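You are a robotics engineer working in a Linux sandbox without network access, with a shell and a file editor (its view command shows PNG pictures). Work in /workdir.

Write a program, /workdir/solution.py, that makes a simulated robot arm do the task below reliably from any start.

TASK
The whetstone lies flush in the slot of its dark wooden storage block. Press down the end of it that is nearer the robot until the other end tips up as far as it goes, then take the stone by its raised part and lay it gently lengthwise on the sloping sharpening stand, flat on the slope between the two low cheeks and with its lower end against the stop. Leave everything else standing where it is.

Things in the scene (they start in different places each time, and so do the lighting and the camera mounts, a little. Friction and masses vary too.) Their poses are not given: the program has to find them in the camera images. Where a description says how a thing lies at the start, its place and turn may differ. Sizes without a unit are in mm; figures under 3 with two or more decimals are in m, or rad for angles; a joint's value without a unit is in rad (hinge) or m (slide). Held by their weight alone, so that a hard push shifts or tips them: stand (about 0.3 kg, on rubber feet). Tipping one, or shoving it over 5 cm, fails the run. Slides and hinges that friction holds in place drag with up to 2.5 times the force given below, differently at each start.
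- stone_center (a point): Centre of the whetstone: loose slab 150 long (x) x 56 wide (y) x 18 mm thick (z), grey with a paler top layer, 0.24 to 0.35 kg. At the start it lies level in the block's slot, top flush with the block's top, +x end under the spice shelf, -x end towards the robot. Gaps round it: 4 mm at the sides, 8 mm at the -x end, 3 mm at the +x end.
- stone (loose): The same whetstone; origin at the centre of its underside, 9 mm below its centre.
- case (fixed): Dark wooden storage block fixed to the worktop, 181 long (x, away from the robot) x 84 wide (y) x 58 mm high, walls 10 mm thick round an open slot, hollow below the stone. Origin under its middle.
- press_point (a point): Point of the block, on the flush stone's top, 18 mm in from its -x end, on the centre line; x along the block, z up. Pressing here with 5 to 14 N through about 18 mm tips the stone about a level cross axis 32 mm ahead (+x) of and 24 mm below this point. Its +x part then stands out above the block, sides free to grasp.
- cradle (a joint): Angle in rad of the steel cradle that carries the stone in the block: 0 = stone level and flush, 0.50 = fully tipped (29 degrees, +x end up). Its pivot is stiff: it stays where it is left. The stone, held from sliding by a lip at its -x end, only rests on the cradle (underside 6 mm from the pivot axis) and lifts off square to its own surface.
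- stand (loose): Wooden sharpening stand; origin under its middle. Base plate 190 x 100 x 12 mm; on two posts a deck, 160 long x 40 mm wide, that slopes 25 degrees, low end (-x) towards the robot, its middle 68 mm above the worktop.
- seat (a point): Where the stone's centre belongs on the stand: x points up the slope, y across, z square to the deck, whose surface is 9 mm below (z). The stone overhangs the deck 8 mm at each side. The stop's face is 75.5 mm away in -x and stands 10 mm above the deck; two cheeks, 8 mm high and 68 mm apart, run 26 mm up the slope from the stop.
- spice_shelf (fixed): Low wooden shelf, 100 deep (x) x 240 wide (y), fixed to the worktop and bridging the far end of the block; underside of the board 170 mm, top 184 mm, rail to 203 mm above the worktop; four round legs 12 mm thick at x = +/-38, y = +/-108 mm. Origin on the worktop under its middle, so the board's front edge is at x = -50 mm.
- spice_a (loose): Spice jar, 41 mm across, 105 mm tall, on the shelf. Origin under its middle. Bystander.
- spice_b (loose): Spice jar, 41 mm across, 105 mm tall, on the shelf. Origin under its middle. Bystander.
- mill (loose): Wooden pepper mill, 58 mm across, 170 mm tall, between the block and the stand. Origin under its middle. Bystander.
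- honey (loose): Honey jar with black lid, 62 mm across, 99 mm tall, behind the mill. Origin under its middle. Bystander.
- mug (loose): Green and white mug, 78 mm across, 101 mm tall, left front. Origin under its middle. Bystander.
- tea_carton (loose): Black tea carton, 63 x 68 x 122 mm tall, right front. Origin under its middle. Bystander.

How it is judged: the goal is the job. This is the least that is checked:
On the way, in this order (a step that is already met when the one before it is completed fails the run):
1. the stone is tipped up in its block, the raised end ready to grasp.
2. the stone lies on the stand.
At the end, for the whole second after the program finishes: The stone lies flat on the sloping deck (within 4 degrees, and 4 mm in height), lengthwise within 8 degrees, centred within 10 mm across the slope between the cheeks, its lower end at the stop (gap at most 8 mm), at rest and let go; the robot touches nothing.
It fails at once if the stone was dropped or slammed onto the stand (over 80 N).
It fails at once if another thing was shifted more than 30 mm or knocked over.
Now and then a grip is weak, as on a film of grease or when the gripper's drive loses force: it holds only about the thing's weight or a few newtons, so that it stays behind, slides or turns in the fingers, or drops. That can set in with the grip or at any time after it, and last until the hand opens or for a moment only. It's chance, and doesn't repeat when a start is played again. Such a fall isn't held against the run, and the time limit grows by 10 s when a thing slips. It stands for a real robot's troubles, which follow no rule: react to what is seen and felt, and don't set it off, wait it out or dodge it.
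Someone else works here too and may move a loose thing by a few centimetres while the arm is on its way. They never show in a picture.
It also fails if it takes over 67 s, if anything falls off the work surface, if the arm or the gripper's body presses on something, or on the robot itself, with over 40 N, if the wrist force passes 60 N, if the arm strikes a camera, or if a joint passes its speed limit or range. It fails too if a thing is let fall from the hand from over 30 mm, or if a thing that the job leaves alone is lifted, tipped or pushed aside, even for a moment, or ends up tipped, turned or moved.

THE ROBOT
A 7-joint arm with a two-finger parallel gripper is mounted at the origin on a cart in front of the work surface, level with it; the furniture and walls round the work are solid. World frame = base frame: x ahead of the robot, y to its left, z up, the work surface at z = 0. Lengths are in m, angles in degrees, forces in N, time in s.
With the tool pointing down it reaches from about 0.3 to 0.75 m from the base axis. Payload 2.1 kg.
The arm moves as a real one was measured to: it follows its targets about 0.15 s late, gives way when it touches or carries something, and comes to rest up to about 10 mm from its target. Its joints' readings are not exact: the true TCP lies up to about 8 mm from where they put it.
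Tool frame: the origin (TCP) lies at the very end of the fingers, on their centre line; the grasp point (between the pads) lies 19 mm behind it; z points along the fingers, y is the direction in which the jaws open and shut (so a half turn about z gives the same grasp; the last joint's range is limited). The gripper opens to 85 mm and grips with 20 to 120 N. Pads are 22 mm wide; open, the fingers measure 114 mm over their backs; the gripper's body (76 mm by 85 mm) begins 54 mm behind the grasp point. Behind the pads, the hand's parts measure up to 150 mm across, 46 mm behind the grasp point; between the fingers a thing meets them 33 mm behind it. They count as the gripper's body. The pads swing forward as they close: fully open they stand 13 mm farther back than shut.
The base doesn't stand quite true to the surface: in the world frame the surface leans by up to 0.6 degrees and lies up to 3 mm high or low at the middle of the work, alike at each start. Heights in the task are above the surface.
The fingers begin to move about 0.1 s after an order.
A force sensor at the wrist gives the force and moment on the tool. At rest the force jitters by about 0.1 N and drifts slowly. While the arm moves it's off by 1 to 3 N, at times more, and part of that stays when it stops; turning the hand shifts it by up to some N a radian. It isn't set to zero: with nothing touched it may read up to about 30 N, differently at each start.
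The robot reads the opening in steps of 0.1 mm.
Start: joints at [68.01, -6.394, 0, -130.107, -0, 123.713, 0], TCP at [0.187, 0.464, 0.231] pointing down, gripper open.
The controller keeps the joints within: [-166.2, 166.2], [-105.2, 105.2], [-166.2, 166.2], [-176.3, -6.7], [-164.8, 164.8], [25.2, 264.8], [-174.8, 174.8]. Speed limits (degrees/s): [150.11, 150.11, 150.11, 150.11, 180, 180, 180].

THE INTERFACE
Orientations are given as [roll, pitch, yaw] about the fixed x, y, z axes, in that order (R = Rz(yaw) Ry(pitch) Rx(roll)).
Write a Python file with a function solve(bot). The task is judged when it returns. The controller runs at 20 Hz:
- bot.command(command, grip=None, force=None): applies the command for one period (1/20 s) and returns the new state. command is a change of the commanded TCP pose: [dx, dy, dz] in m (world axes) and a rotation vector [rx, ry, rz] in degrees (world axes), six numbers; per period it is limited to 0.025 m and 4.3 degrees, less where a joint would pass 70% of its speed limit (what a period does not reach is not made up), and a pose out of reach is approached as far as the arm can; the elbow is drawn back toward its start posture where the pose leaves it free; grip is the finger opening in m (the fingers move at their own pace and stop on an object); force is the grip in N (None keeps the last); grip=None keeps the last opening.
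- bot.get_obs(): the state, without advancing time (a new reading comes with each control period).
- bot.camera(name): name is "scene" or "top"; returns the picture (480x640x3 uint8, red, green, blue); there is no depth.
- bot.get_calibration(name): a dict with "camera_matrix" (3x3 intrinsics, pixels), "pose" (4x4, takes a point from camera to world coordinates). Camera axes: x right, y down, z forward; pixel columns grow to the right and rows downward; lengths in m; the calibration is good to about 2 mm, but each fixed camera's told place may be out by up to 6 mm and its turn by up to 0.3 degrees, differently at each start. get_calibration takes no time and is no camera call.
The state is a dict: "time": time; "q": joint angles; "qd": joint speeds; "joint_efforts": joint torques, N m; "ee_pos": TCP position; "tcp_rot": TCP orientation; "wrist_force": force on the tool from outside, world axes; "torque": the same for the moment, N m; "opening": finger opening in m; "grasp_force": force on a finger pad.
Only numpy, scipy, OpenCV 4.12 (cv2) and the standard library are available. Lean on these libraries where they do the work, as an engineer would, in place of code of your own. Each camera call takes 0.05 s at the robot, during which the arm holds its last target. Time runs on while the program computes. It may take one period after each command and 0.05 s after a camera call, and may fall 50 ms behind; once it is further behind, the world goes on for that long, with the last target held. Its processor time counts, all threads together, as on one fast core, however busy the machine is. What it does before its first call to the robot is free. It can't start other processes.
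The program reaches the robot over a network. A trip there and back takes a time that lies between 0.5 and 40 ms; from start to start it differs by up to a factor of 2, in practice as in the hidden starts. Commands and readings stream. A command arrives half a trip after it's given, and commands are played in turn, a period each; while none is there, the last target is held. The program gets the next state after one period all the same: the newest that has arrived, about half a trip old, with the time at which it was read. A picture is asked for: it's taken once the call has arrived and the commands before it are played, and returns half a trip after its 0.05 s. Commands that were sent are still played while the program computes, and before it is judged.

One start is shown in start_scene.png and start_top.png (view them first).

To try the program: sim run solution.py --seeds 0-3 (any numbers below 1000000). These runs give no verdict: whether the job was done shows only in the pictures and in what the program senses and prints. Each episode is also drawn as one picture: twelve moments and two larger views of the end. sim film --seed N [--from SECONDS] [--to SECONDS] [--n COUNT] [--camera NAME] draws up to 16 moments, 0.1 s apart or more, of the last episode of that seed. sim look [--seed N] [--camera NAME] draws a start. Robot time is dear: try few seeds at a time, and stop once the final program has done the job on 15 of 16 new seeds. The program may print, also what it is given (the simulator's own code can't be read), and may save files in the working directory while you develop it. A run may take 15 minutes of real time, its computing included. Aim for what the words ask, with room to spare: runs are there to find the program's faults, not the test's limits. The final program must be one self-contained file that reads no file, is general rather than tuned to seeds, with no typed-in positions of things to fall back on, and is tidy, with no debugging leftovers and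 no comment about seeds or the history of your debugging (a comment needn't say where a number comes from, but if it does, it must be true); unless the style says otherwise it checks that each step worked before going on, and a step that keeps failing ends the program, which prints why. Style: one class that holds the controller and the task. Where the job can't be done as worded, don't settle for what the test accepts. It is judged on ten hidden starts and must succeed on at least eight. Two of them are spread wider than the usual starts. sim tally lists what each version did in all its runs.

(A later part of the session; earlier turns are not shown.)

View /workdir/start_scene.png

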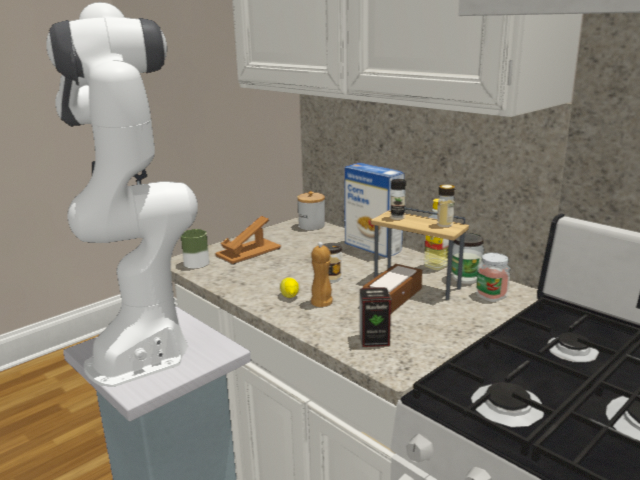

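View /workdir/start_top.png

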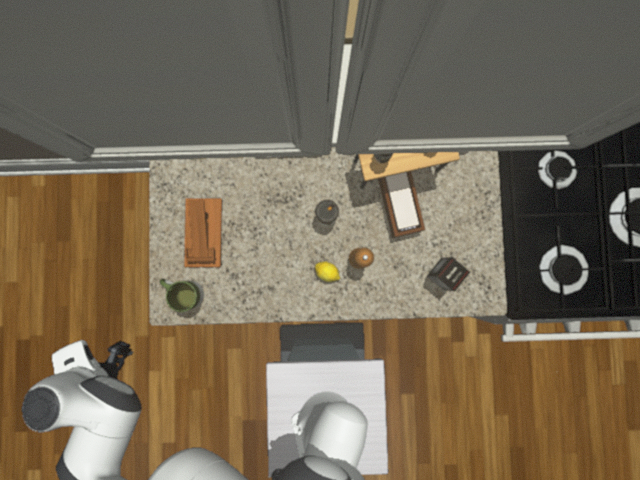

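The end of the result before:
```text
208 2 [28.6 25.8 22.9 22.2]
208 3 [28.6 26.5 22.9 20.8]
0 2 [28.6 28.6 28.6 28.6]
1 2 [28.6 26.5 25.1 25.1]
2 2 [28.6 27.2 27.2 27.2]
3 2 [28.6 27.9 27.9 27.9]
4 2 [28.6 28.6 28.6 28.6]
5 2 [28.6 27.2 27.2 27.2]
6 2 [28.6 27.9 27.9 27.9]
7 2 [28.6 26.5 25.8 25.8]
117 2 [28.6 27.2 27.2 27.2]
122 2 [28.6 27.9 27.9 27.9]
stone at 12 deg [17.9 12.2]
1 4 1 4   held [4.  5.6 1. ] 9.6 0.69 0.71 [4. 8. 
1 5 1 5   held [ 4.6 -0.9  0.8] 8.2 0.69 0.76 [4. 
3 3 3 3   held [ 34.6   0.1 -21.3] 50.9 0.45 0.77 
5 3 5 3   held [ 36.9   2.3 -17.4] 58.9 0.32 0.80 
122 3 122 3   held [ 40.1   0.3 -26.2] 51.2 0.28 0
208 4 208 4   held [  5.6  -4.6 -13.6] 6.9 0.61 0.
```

```bash
cd /workdir && awk 'length>120{print FILENAME": "FNR}' solution.py; sed -n '100,175p;585,1100p' solution.py | cut -c1-125 | head -c 29500
```

```text


# ------------------------------------------------------------------ shapes

UP = np.array([0.0, 0.0, 1.0])
DOWN = np.diag([1.0, -1.0, -1.0, 1.0])  # tool pointing along a frame's -z, jaws along its y

STONE = [box((-0.075, 0.075), (-0.028, 0.028), (-0.009, 0.009))]
PALE_LAYER = [box((-0.075, 0.075), (-0.028, 0.028), (0.005, 0.009))]
HEEL = frame(-0.075, 0, -0.009)  # the stone's lower end, at its underside

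SLOPE = np.radians(25)
SEAT = frame(0, 0, 0.068, slope=SLOPE) @ frame(z=0.009)
STAND = [box((-0.095, 0.095), (-0.05, 0.05), (0, 0.012)),
         apply(SEAT, box((-0.08, 0.08), (-0.02, 0.02), (-0.017, -0.009))),
         apply(SEAT, box((-0.0835, -0.0495), (-0.04, 0.04), (-0.017, -0.001)))]

BLOCK_TOP = 0.058
BLOCK = [box((-0.0905, 0.0905), (-0.042, 0.042), (0, BLOCK_TOP))]
FLUSH_FACE = [box((-0.0725, 0.0775), (-0.028, 0.028), (BLOCK_TOP,))]
FULL_TIP = 0.5
# The shelf in the block's frame: board, room taken by the jars, legs.
SHELF_EDGE = 0.05
SHELF = ([box((SHELF_EDGE, 0.16), (-0.12, 0.12), (0.17, 0.184)), box((0.075, 0.16), (-0.12, 0.12), (0.184, 0.29))]
         + [box((x - 0.008, x + 0.008), (y - 0.008, y + 0.008), (0, 0.17))
            for x in (0.067, 0.143) for y in (-0.108, 0.108)])

# Loose things on the worktop: weights of (redness, blueness, darkness), radius and height.
BYSTANDERS = {"mill": ((1, 0, 0), 0.029, 0.17), "lemon": ((0, -1, 0), 0.036, 0.06),
              "mug": ((-1, -0.5, 0.05), 0.05, 0.101), "carton": ((3, 1, 1), 0.047, 0.122),
              "honey": ((0, 1, 0.25), 0.032, 0.099)}

# The shut gripper's outline and the wrist behind it, in the tool frame.
LINKAGE = np.vstack([box((-0.0126, 0.0126), (0, 0.0275), (-0.0455,)), box((-0.0144, 0.0144), (0, 0.06), (-0.084,)),
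                     box((-0.009, 0.009), (0, 0.058), (-0.092,))])
SHUT_HAND = [np.vstack([box((-0.011, 0.011), (-0.003, 0.003), (0,)),
                        box((-0.011, 0.011), (-0.0125, 0.0125), (-0.014, -0.045))]),
             LINKAGE, LINKAGE * [1, -1, 1],
             np.vstack([box((-0.016, 0.016), (-0.02, 0.02), (-0.05,)),
                        box((-0.012, 0.012), (-0.036, 0.036), (-0.09, -0.11))]),
             np.vstack([box((-0.012, 0.012), (-0.036, 0.036), (-0.108,)), ring(0.037, -0.13, -0.17)])]
WRIST = [ring(0.046, -0.16, -0.365), apply(frame(yaw=np.pi / 4), box((0, 0.092), (-0.032, 0.032), (-0.225, -0.175)))]

# The arm's modified Denavit-Hartenberg rows (a, d, alpha), and its links as (joint, hull of balls).
DH = [(0, 0.333, 0), (0, 0, -90), (0, 0.316, 90), (0.0825, 0, 90), (-0.0825, 0.384, -90), (0, 0, 90), (0.088, 0, 90)]
BALL = np.vstack([ring(1, 0), ring(0.7, -0.7, 0.7), UP, -UP])
LINKS = [(joint, np.vstack([radius * BALL + centre for *centre, radius in balls])) for joint, balls in (
    (2, [(0, 0, -0.316, 0.08), (0, 0, -0.05, 0.065), (0.0825, 0.06, 0, 0.06)]),
    (3, [(0, 0, -0.06, 0.06), (0, 0, 0.06, 0.06), (-0.0825, 0.1, 0, 0.062)]),
    (4, [(0, 0, -0.26, 0.06), (0, 0.075, -0.13, 0.04), (0, 0.08, 0, 0.05), (0, 0, 0, 0.05)]),
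    (5, [(0, 0, 0, 0.05), (0.088, 0.04, 0, 0.048), (0.088, -0.03, 0, 0.048)]))]

# The room's wall cabinets, which overhang the worktop, and the room that the wrist leaves them.
CABINETS = box((0.605, 0.9), (-0.55, 0.55), (0.495, 0.9))
CABINET_MARGIN = 0.02

AREA_X, AREA_Y, CELL = (0.26, 0.76), (-0.52, 0.52), 0.004  # the part of the worktop that is searched


def cradled(angle):
    """Pose of the stone's centre in the block's frame at a cradle angle."""
    return frame(-0.0225, 0, 0.034, slope=angle) @ frame(0.025, 0, 0.015)


def hand_parts(opening):
    """Fingers, linkages, body and wrist as convex parts in the tool frame."""
    inner, outer, knuckle = opening / 2, opening / 2 + 0.0145, 0.063 + 0.14 * opening
    tip = -0.013 * (opening / 0.085) ** 2.4
    side = [np.vstack([box((-0.011, 0.011), (inner, inner + 0.007), (tip,)),
                       box((-0.011, 0.011), (inner, outer), (tip - 0.014, -0.05))]),
            np.vstack([box((-0.016, 0.016), (inner, outer + 0.014), (tip - 0.04,)),
                       box((-0.02, 0.02), (0, knuckle), (-0.075, -0.1))])]
    body = np.vstack([box((-0.02, 0.02), (-0.043, 0.043), (-0.073,)), ring(0.04, -0.115, -0.17)])
    return side + [part * [1, -1, 1] for part in side] + [body] + WRIST


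        return [(self.cameras[name], views[name][feature], parts, cover(self.cameras[name], [CABINETS, *solids], 2))
                for name in names]

    def stone_cues(self, views, solids):
        """The stone's silhouette and, lest it be taken for that, the edge of its pale top."""
        return (self.cues(views, "grey", STONE, solids, ["top"]) + self.cues(views, "pale", PALE_LAYER, solids, ["top"])
                + self.cues(views, "colour", STONE, solids, ["scene"])
                + self.cues(views, "colour", PALE_LAYER, solids, ["scene"]))

    def hand_solids(self):
        """The arm, the hand and, last, the stone if it is held."""
        solids = arm_solids(self.state["q"]) + [apply(self.tool(), part) for part in hand_parts(self.state["opening"])]
        return solids if self.in_hand is None else solids + [apply(self.held_pose(), STONE[0])]

    def held_pose(self):
        return self.tool() @ self.in_hand

    def survey(self):
        """Find the worktop, the stand and the block while the arm is out of view."""
        views = self.first = self.look()
        top, yaws, loose = self.cameras["top"], np.radians(span(63, 7)), (0.02, 0.02, 0.2)
        tints = cv2.blur(views["top"]["tints"], (5, 5))
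        area = cover(top, [box(AREA_X, AREA_Y, (0,))]) > 0
        bare = blobs(area & (abs(tints[..., :2]) < (0.03, 0.045)).all(-1) & (tints[..., 2] < 0.7), 11)
        if not bare:
            raise RuntimeError("the worktop was not found")
        self.worktop = cv2.fillConvexPoly(np.zeros(area.shape, np.uint8), cv2.convexHull(np.vstack(bare[:2])), 1)

        _, start = match_template(plan_view(top, views["top"]["redness"], 0.012), stand_template, yaws)
        self.stand, _, share = fit_edges(self.cues(views, "wood", STAND, names=["top"]), level, start, loose, (5, 3, 2))
        if share < 0.5:
            raise RuntimeError("the stand was not found")
        _, start = match_template(plan_view(top, views["top"]["redness"], BLOCK_TOP), block_template, yaws)
        board = [apply(level(start), SHELF[0])]
        cues = self.cues(views, "pale", FLUSH_FACE, board, ["top"]) + self.cues(views, "dark", BLOCK, board, ["top"])
        self.block, _, share = fit_edges(cues, level, start, loose, (4, 2, 1.5))
        if share < 0.4:
            raise RuntimeError("the block was not found")
        self.register_scene_camera(views)

    def register_scene_camera(self, views):
        """Correct the scene camera's pose so that it sees block and stand where the top camera does."""
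        middle = frame(*(self.block[:3, 3] + self.stand[:3, 3]) / 2)
        cues = []
        for feature, pose, parts in (("wood", self.stand, STAND), ("wood", self.block, BLOCK),
                                     ("pale", self.block, FLUSH_FACE)):
            cues += self.cues(views, feature, [apply(relative(middle, pose), part) for part in parts], names=["scene"])
        eye = self.cameras["scene"]["pose"]
        _, shift = best_shift(cues, middle, grid(span(0.03, 0.002), span(0.03, 0.002), [0]) @ eye[:3, :3].T)
        seen, _, _ = fit_edges(cues, lambda p: middle @ frame(*p), np.r_[shift, 0, 0, 0], [0.006] * 3 + [0.008] * 3)
        self.cameras["scene"] = dict(self.cameras["scene"], pose=middle @ relative(seen, eye))

    def find_bystanders(self, views, stone):
        """Each loose bystander as an upright cylinder (x, y, radius, height)."""
        top = self.cameras["top"]
        known = ([apply(self.block, part) for part in BLOCK + SHELF] + [apply(self.stand, part) for part in STAND]
                 + [apply(stone, STONE[0])])
        free = self.worktop & (1 - cover(top, known, 3))
        found = []
        for weights, radius, height in BYSTANDERS.values():
            likeness = np.maximum(views["top"]["tints"] @ np.float32(weights), 0) * free
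            _, (x, y, _) = match_template(plan_view(top, likeness, 0.6 * height), disc_template)
            found.append((x, y, radius, height))
            free &= 1 - cover(top, [ring(radius, 0, height) + [x, y, 0]], 2)
        return found

    def furniture(self):
        """Points on the block's walls, the shelf and the stand."""
        walls = box_surface(BLOCK[0])
        walls = walls[(abs(walls[:, :2]) > (0.08, 0.0315)).any(1)]
        stand = np.vstack([box_surface(part) for part in STAND])
        x, y, z = apply(np.linalg.inv(SEAT), stand).T
        stand = stand[(x < -0.075) | (abs(y) > 0.033) | (z < -0.008)]  # open between the cheeks
        shelf = [box_surface(part) for part in SHELF]
        return np.vstack([apply(self.block, np.vstack([walls] + shelf)), apply(self.stand, stand)])

    def obstacles(self, views, stone):
        """Points on everything that the hand has to keep clear of."""
        points = [self.furniture()]
        for x, y, radius, height in self.find_bystanders(views, stone):
            points += [ring(radius, *np.arange(0, height, 0.008)) + [x, y, 0]]
            points += [ring(r, height) + [x, y, 0] for r in np.linspace(0.005, radius, 4)]
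        return np.vstack(points)

    def viewing_tilt(self, place, yaw):
        """Tilt of the hand at which the top camera sees the fingers past the wrist."""
        ray = place - self.cameras["top"]["pose"][:3, 3]
        return np.radians(34) + np.arctan2(ray[:2] @ [np.cos(yaw), np.sin(yaw)], -ray[2]).clip(0, 0.14)

    def sight_hand(self, base):
        """Show the shut hand to the cameras above a frame, and measure how far off the readings are."""
        self.opening, self.squeeze = 0.0, SQUEEZE
        pose = base @ frame(z=0.235, slope=self.viewing_tilt(base[:3, 3], heading(base))) @ DOWN
        here, there = self.tool(), shifted(pose, 0.035 * UP - 0.02 * base[:3, 0])
        legs = [(shifted(here, UP * (0.26 - here[2, 3])), 0.2), (there, 0.3), (pose, 0.15)]
        if abs(bearing(there) - bearing(here)) > 0.7:
            # Swing round the base, hand upright, so that the elbow doesn't fold up.
            midway = (bearing(there) + bearing(here)) / 2
            legs.insert(1, (frame(yaw=midway) @ frame(0.44, 0, 0.27, slope=0.15) @ DOWN, 0.3))
        self.move(*legs)
        self.settle(0.004)
        for _ in range(2):
            views, tool = self.look(), self.tool()
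            cues = self.cues(views, "dark", SHUT_HAND, [apply(tool, part) for part in WRIST])
            _, shift = best_shift(cues, tool, grid(span(0.024, 0.002), span(0.024, 0.002), span(0.016, 0.002)))
            seen, _, share = fit_edges(cues, lambda p: shifted(tool, p), shift, [0.005] * 3, (2, 1.5))
            if share > 0.3:
                self.offset = self.offset + seen[:3, 3] - tool[:3, 3] + self.sight_error
                self.sighted_at = seen[:2, 3]
                return
            self.move((shifted(pose, 0.03 * (UP - base[:3, 0])), 0.1))
            self.settle(0.004)
        raise RuntimeError("the hand was not found in the pictures")

    def track_stand(self, views, solids):
        """Find the stand again, since someone may have moved it; returns how far it has gone."""
        cues = self.cues(views, "wood", STAND, solids)
        shifts = grid(span(0.06, 0.003), span(0.06, 0.003), [0])
        tries = [(*best_shift(cues, self.stand @ frame(yaw=yaw), shifts), yaw) for yaw in np.radians(span(24, 4))]
        _, shift, yaw = max(tries, key=lambda found: found[0] - 0.1 * abs(found[2]))
        coarse = shifted(self.stand @ frame(yaw=yaw), shift)
        pose, count, _ = fit_edges(cues, lambda p: coarse @ level(p), np.zeros(3), (0.005, 0.005, 0.04))
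        if count < 25:
            raise RuntimeError("the stand was lost from sight")
        moved = np.linalg.norm(apply(pose, STAND[0]) - apply(self.stand, STAND[0]), axis=1).max()
        self.stand = pose
        return moved

    def check_stand(self, views, tolerance):
        if self.track_stand(views, self.hand_solids()) > tolerance:
            raise RuntimeError("the stand has been moved")

    def track_held_stone(self, views, reach, trust):
        """Measure where the stone is in the hand; it may have slid, or turned about the pads.

        If it has not, an error of up to `reach` is put down to the readings, by the share `trust`.
        """
        tool, before = self.tool(), self.held_pose()
        cues = self.stone_cues(views, self.hand_solids()[:-1])
        pads = tool @ frame(z=-0.014) @ DOWN

        def turned(angle):
            return pads @ frame(slope=angle) @ relative(pads, before)

        def fit(start, sigma):
            return fit_edges(cues, lambda p: shifted(turned(p[3]), p[:3]), start, sigma, (1.5, 1.5, 1))

        near = span(reach, 0.0025)
        score, shift = best_shift(cues, before, grid(near, near, near))
        sunk = grid(span(reach, 0.004), span(reach, 0.004), np.arange(-0.04, reach, 0.003))
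        tries = [(*best_shift(cues, turned(angle), sunk), angle) for angle in np.radians(np.arange(-8, 81, 4))]
        best, slide, angle = max(tries, key=lambda found: found[0])
        firm = fit(np.r_[trust * shift, 0], [reach / 3] * 3 + [0.005])
        loose = fit(np.r_[slide, angle], [0.005] * 3 + [0.05])
        slipped = best > score + 0.08 or (abs(angle) > 0.1 and loose[2] > firm[2])
        pose, _, share = loose if slipped else firm
        if share < 0.3:
            raise RuntimeError("the stone was not found in the hand")
        if slipped:
            self.in_hand = relative(tool, pose)
        else:
            self.offset = self.offset + trust * (pose - before)[:3, 3]
            self.sighted_at = tool[:2, 3]

    def stone_sights(self, views, anyway=()):
        """Per camera, where the stone may be: greyish pixels that have changed or lie within given solids."""
        sights = []
        for name, camera in self.cameras.items():
            tints = cv2.blur(views[name]["tints"], (3, 3))
            change = abs(cv2.blur(views[name]["image"] - self.first[name]["image"], (3, 3))).max(-1)
            plausible = (change > 0.06) | cover(camera, anyway)
            plausible &= (tints[..., 1] > -0.02) & (tints[..., 2] < 1.1)
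            if name == "top":
                # Unlike a shadow on the speckled worktop, the stone is even and less yellow.
                darkness = cv2.GaussianBlur(views[name]["tints"][..., 2], (3, 3), 0)
                even = (cv2.blur(darkness ** 2, (7, 7)) - cv2.blur(darkness, (7, 7)) ** 2) < 0.016 ** 2
                even = cv2.morphologyEx(even.astype(np.uint8), cv2.MORPH_OPEN, np.ones((3, 3), np.uint8))
                plausible &= cv2.dilate(even, None, iterations=5) | (tints[..., 1] > 0.045)
            plausible &= 1 - cover(camera, self.hand_solids(), 3)
            sights.append((camera, views[name]["colour"], plausible.astype(np.float32)))
        return sights

    def cradle_angle(self, views, felt):
        """How far the stone is tipped in its block: the felt angle, unless the scene camera clearly disagrees."""
        tries = grid(np.arange(0.05, FULL_TIP + 0.001, 0.0125), span(0.002, 0.002))
        poses = np.array([self.block @ cradled(angle) @ frame(x=slide) for angle, slide in tries])
        sights = self.stone_sights(views)[1:]
        evidence = (box_evidence(sights, poses, STONE[0]) + box_evidence(sights, poses, PALE_LAYER[0])) / 2
        return tries[(evidence - 0.8 * abs(tries[:, 0] - felt)).argmax(), 0]

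    def find_stone(self, views):
        """The pose of the stone wherever it lies."""
        top, sights = self.cameras["top"], self.stone_sights(views, [apply(self.block, BLOCK[0])])
        solid = self.furniture()
        in_slot = [search_stone(sights, self.block @ cradled(FULL_TIP), [0.015, 0.004, 0, 0.05, 0, 0], UP),
                   search_stone(sights, self.block @ cradled(0.2), [0.015, 0.004, 0.01, 0, 0.22, 0], UP)]
        options = [(evidence + 0.1, pose, False) for evidence, pose in in_slot]  # the block hides part of it
        for blob in blobs(sights[0][2] * self.worktop, 9)[:2]:
            corners = cv2.boxPoints(cv2.minAreaRect(blob))
            middle = corners.mean(0)
            axis = max(corners[1] - corners[0], corners[2] - corners[1], key=np.linalg.norm)
            # It lies flat on the worktop, on the block or on the deck, or else it leans on something.
            for plane, leaning in ((frame(z=0.009), False), (frame(z=BLOCK_TOP + 0.009), False),
                                   (self.stand @ SEAT, False), (frame(z=0.06), True)):
                points = [unproject(top, pixel, plane) for pixel in (middle, middle + axis / 2)]
                centre, ahead = apply(np.linalg.inv(plane), points)
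                if plane[2, 2] < 0.99 and (abs(centre[0]) > 0.09 or abs(centre[1]) > 0.04):
                    continue
                base = plane @ frame(*centre, np.arctan2(ahead[1] - centre[1], ahead[0] - centre[0]))
                ray = top["pose"][:3, 3] - base[:3, 3]
                reach = [0.025, 0.012, 0.05, 0.35, 0.9, 0.6] if leaning else [0.025, 0.012, 0, 0.2, 0, 0]
                evidence, pose = search_stone(sights, base, reach, ray / ray[2])
                if min(clearance(pose, STONE, solid), apply(pose, STONE[0])[:, 2].min()) > -0.006:
                    options.append((evidence - 0.1 * leaning, pose, leaning))
        evidence, pose, leaning = max(options, key=lambda option: option[0])
        if evidence < 0.52:
            raise RuntimeError("the stone is nowhere to be seen")
        loose = 1 if leaning else 0.1
        sigma = [0.004, 0.004, 0.004 * loose, 0.04, 0.05 * loose, 0.05 * loose]
        cues = self.stone_cues(views, self.hand_solids())
        return fit_edges(cues, lambda p: pose @ frame(*p), np.zeros(6), sigma, (2, 1.5))[0]

    # ---------------------------------------------------------- the steps

    def tip_stone(self, views, flush):
        """Press the stone's near end down to the cradle's stop; returns the stone's pose.

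        `flush` says that the stone's top is known to be level with the block's.
        """
        things = self.obstacles(views, self.block @ cradled(0))
        things = things[things[:, 2] > BLOCK_TOP + 0.001]
        self.sight_hand(self.block @ frame(x=-0.01))
        ray = self.state["ee_pos"] - self.cameras["top"]["pose"][:3, 3]

        def at(x, z, roll):
            return self.block @ frame(x, 0, z, roll=roll) @ DOWN

        for x, firmness in ((-0.056, 24), (-0.051, 32), (-0.06, 38)):
            # Lean away from a bystander that stands close beside the block.
            roll = max(np.radians([0, 6, -6, 12, -12]), key=lambda r: min(
                clearance(at(x, z, r), hand_parts(0), things) for z in (0.04, 0.07, 0.1, 0.13)) - 0.03 * abs(r))
            self.move((at(x, max(0.14, self.tool()[2, 3] - 0.04), roll), 0.2), (at(x, 0.1, roll), 0.16),
                      (at(x, 0.073, roll), 0.07))
            self.settle(0.002, 0.6)
            zero = self.force(4)
            if not self.feel(-UP, 2.5, 0.05):
                raise RuntimeError("the fingers did not find the stone's top")
            if flush:
                # The touch gives the height that the top camera can't tell.
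                self.sight_error = ray / ray[2] * (BLOCK_TOP - self.tool()[2, 3])
                self.offset = self.offset + self.sight_error
                flush = False
            felt = self.press(zero, firmness)
            self.move((at(x, 0.14, roll), 0.14), bump=np.inf)
            angle = self.cradle_angle(self.look(), felt)
            self.say(f"pressed; the stone is tipped by {np.degrees(angle):.0f} degrees")
            if angle > FULL_TIP - 0.055:
                return self.block @ cradled(FULL_TIP)
        raise RuntimeError("the stone does not tip all the way")

    def press(self, zero, firmness):
        """Push down, drawing back with the turning stone, until the force rises at the stop; then ease off.

        Returns the cradle angle that the fingertips' place implies.
        """
        start, axes, top = self.goal, self.block[:3, :3], self.tool()[2, 3]
        lead, drag, sink = np.zeros(2), 0.0, 0.0
        while sink < 0.075:
            height, push = self.tool()[2, 3], (self.force() - zero) @ axes
            if height > BLOCK_TOP - 0.009:
                drag = max(drag, push[2])
            if push[2] > np.clip(drag + 9, firmness, 40):
                break
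            sink += 0.001
            lead += 0.0003 * (push[:2] - [0.3 * push[2], 0])
            self.step(shifted(start, axes @ [lead[0] - 0.4 * (top - height), lead[1], -sink]), NO_SERVO)
        self.hold(0.15)
        edge = apply(relative(self.block, self.tool()), [0.011, 0, 0])
        self.move((shifted(start, self.offset - 0.006 * axes[:, 0] - 0.008 * UP), 0.14), servo=NO_SERVO, bump=np.inf)
        return min(np.linspace(0, FULL_TIP, 26), key=lambda a: abs(apply(np.linalg.inv(cradled(a)), edge)[2] - 0.009))

    def plan_grasp(self, stone, things):
        """The grasp across the stone with the most room round it: (tool pose, stone pose, opening)."""
        options = []
        for flip, along, lean, opening in itertools.product(
                (0, np.pi), (0.036, 0.048, 0.02, 0, -0.02), np.radians([0, -12, -24]), (WIDE, 0.07)):
            pose = stone @ frame(yaw=flip)
            tool = pose @ frame(along, 0, -0.004, slope=lean) @ frame(z=-0.01) @ DOWN
            tips = apply(tool, box((-0.011, 0.011), (-0.035, 0.035), (-0.004,)))
            tool = shifted(tool, -tool[:3, 2] * max(0, 0.002 - tips[:, 2].min()))
            twist = abs((heading(tool @ DOWN) - bearing(tool) + np.pi) % (2 * np.pi) - np.pi)
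            if twist > np.radians(115) or tool[2, 2] > -np.cos(np.radians(42)) or overreach(tool @ frame(z=-0.03)):
                continue
            room = min(clearance(tool @ frame(z=-back), hand_parts(opening), things) for back in (0, 0.03, 0.06, 0.11))
            at_stand = self.stand @ SEAT @ frame(x=0.04) @ relative(pose, tool)
            merit = (min(room, 0.01) + 0.2 * opening - 0.015 * abs(lean) - 0.05 * abs(along - 0.02) - 0.001 * twist
                     - 0.1 * overreach(at_stand))
            options.append((merit, room, tool, pose, opening))
        options = [option for option in options if option[1] > -0.002]
        if not options:
            raise RuntimeError("there is no room to grasp the stone")
        return max(options, key=lambda option: option[0])[2:]

    def approach(self, grasp, opening):
        """Bring the open fingers round the stone, stopping short if they touch something."""
        self.opening, self.squeeze = opening, SQUEEZE
        legs = [(grasp @ frame(z=-0.08), 0.15), (grasp @ frame(z=-0.02), 0.09)]
        if self.tool()[2, 3] > 0.2:
            legs.insert(0, (grasp @ frame(z=(0.22 - grasp[2, 3]) / grasp[2, 2]), 0.2))
        self.move(*legs)
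        zero = self.force(4)
        if not self.move((grasp, 0.04), until=lambda: np.linalg.norm(self.force() - zero) > 5):
            self.move((self.tool() @ frame(z=-0.003), 0.05))
        self.settle(0.002, 0.5)

    def pick(self, stone):
        """Close on the stone and lift it clear of what it lay in or on; a weak grip is taken anew."""
        start, opening, zero = shifted(self.goal, self.offset), self.opening, self.force(4)
        # Under the shelf the stone must be drawn back before it can go up.
        corners = apply(relative(self.block, stone), STONE[0])
        beneath = abs(corners[:, 1]).min() < 0.14
        back = -self.block[:3, 0] * max(0, corners[:, 0].max() - SHELF_EDGE + 0.016) * beneath
        lift = [(shifted(start, 0.02 * UP), 0.05), (shifted(start, 0.05 * UP), 0.08),
                (shifted(start, 0.06 * UP + back), 0.08), (shifted(start, 0.1 * UP + 1.1 * back), 0.14)]

        def risen():
            return self.tool()[2, 3] - start[2, 3]

        def going_wrong():
            return (self.hand_empty() or (risen() < 0.04 and self.grip_failing())
                    or np.linalg.norm(self.force() - zero) > 20)

        for _ in range(3):
            self.opening = 0.0
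            self.hold(0.55)
            # The jaws centre the stone and square it up; only its place and slope between them are kept.
            seen = relative(self.tool() @ DOWN, stone)
            if self.state["opening"] < 0.062 and self.move(*lift, until=going_wrong, bump=np.inf):
                self.in_hand = DOWN @ frame(seen[0, 3], 0, seen[2, 3], slope=np.arcsin(seen[2, 0]))
                self.say("holding the stone")
                return
            if self.hand_empty():
                break
            disturbed = risen() > 0.005
            way_back = [(pose, 0.06) for pose, _ in lift[::-1] if pose[2, 3] < self.tool()[2, 3]]
            self.move(*way_back, (start, 0.06), until=lambda: self.force()[2] - zero[2] > 6, bump=np.inf)
            if disturbed:
                break
            self.say("the grip is poor")
            self.opening = opening
            self.hold(0.6)
        raise RuntimeError("the stone did not come up with the hand")

    def over_seat(self, gap, height, pitch):
        """Tool pose that holds the stone's heel `gap` from the stop, `height` straight above the deck."""
        heel = self.stand @ SEAT @ HEEL @ frame(x=gap, slope=pitch)
        return shifted(heel @ np.linalg.inv(self.in_hand @ HEEL), height * UP)

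    def carry(self):
        """Bring the stone above the stand and look at both."""
        tilt = self.viewing_tilt(self.stand[:3, 3], heading(self.stand))
        view = self.stand @ frame(0.015, 0, 0.225, slope=tilt) @ DOWN
        here = shifted(self.goal, self.offset)
        legs = [(view, 0.16)]
        if np.linalg.norm(here[:2, 3] - view[:2, 3]) > 0.08:
            legs = [(shifted(pose, UP * (CARRY_HEIGHT - pose[2, 3])), speed)
                    for pose, speed in ((here, 0.22), (view, 0.28))] + legs
        self.move(*legs, until=self.hand_empty)
        self.settle(0.003)
        self.check_held()
        views = self.look()
        self.track_held_stone(views, reach=0.0175, trust=1.0)
        self.track_stand(views, self.hand_solids())

    def seat(self):
        """Touch the deck above the cheeks, slide down just clear of it to the stop, and set the stone down."""
        gap, pitch = 0.038, np.radians(1.2)
        zero = self.force(4)
        self.move((self.over_seat(gap, 0.055, pitch), 0.16), (self.over_seat(gap, 0.028, pitch), 0.08),
                  until=lambda: self.hand_empty() or self.force()[2] - zero[2] > 6)
        self.settle(0.002, 0.6)
        self.check_held()
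        views = self.look()
        self.track_held_stone(views, reach=0.005, trust=0.5)
        self.check_stand(views, 0.007)
        if not self.can_lay_flat():
            raise RuntimeError("the stone has shifted in the fingers")
        self.move((self.over_seat(gap, 0.011, pitch), 0.05))
        self.settle(0.0012, 0.5)
        self.check_held()
        if not self.feel(-UP, 2.0, 0.028):
            raise RuntimeError("the stone did not touch the deck")
        deck = self.stand @ SEAT
        along, _, normal = deck[:3, :3].T
        height = relative(deck, self.held_pose() @ HEEL)[2, 3] + 0.009
        self.trim[:3] += 0.004 * UP  # takes back what the command had run ahead into the deck
        self.move((shifted(self.over_seat(gap - 0.003, 0, pitch), (height + 0.003) * normal), 0.05))
        self.settle(0.001, 0.4)
        self.feel(-along, 1.8, gap + 0.007)
        self.trim[:3] += 0.002 * along
        self.check_stand(self.look(), 0.012)
        if relative(self.stand @ SEAT @ HEEL, self.held_pose() @ HEEL)[0, 3] > 0.012:
            raise RuntimeError("the stone caught on something short of the stop")
        if not self.feel(-normal, 4.0, 0.018):
            raise RuntimeError("the deck does not carry the stone")

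    def can_lay_flat(self):
        """Whether the hand, with the stone flat on the deck, leans towards the robot and clears the cabinets."""
        tool = self.over_seat(0.038, 0, 0)
        return tool[:3, 2] @ self.stand[:3, 0] > 0 and overreach(tool) < 0.01

    def lay_down_turned(self):
        """Stand a stone that has swung down on its heel, and let it turn back in a light grip."""
        pitch = np.arctan2(*relative(self.stand @ SEAT, self.held_pose())[[2, 0], 0])
        gap = 0.024
        self.move((self.over_seat(gap, 0.04, pitch), 0.1), (self.over_seat(gap, 0.02, pitch), 0.05),
                  until=self.hand_empty)
        self.settle(0.002, 0.5)
        self.check_held()
        self.check_stand(self.look(), 0.007)
        zero = self.force(4)
        if not self.feel(-UP, 3.0, 0.04):
            raise RuntimeError("the stone's heel did not touch the deck")
        self.opening, self.squeeze = 0.0555, 20.0  # the drive locks: it must be backed off to ease the grip
        heel, start = self.held_pose() @ HEEL, shifted(self.goal, self.offset)
        pads = relative(heel, start @ frame(z=-0.014))[:3, 3]
        tilt, sink = np.arcsin(start[:3, 2] @ self.stand[:3, 0]), 0.0
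        for share in np.clip(np.arange(-0.1, 1.3, 0.02), 0, 1):
            load = self.force()[2] - zero[2]
            if load > 25:
                break
            sink = np.clip(sink + 0.0002 * (6 + 3 * share - load), -0.015, 0.025)
            centre = apply(heel @ frame(slope=-share * pitch), pads) - sink * UP - self.offset
```

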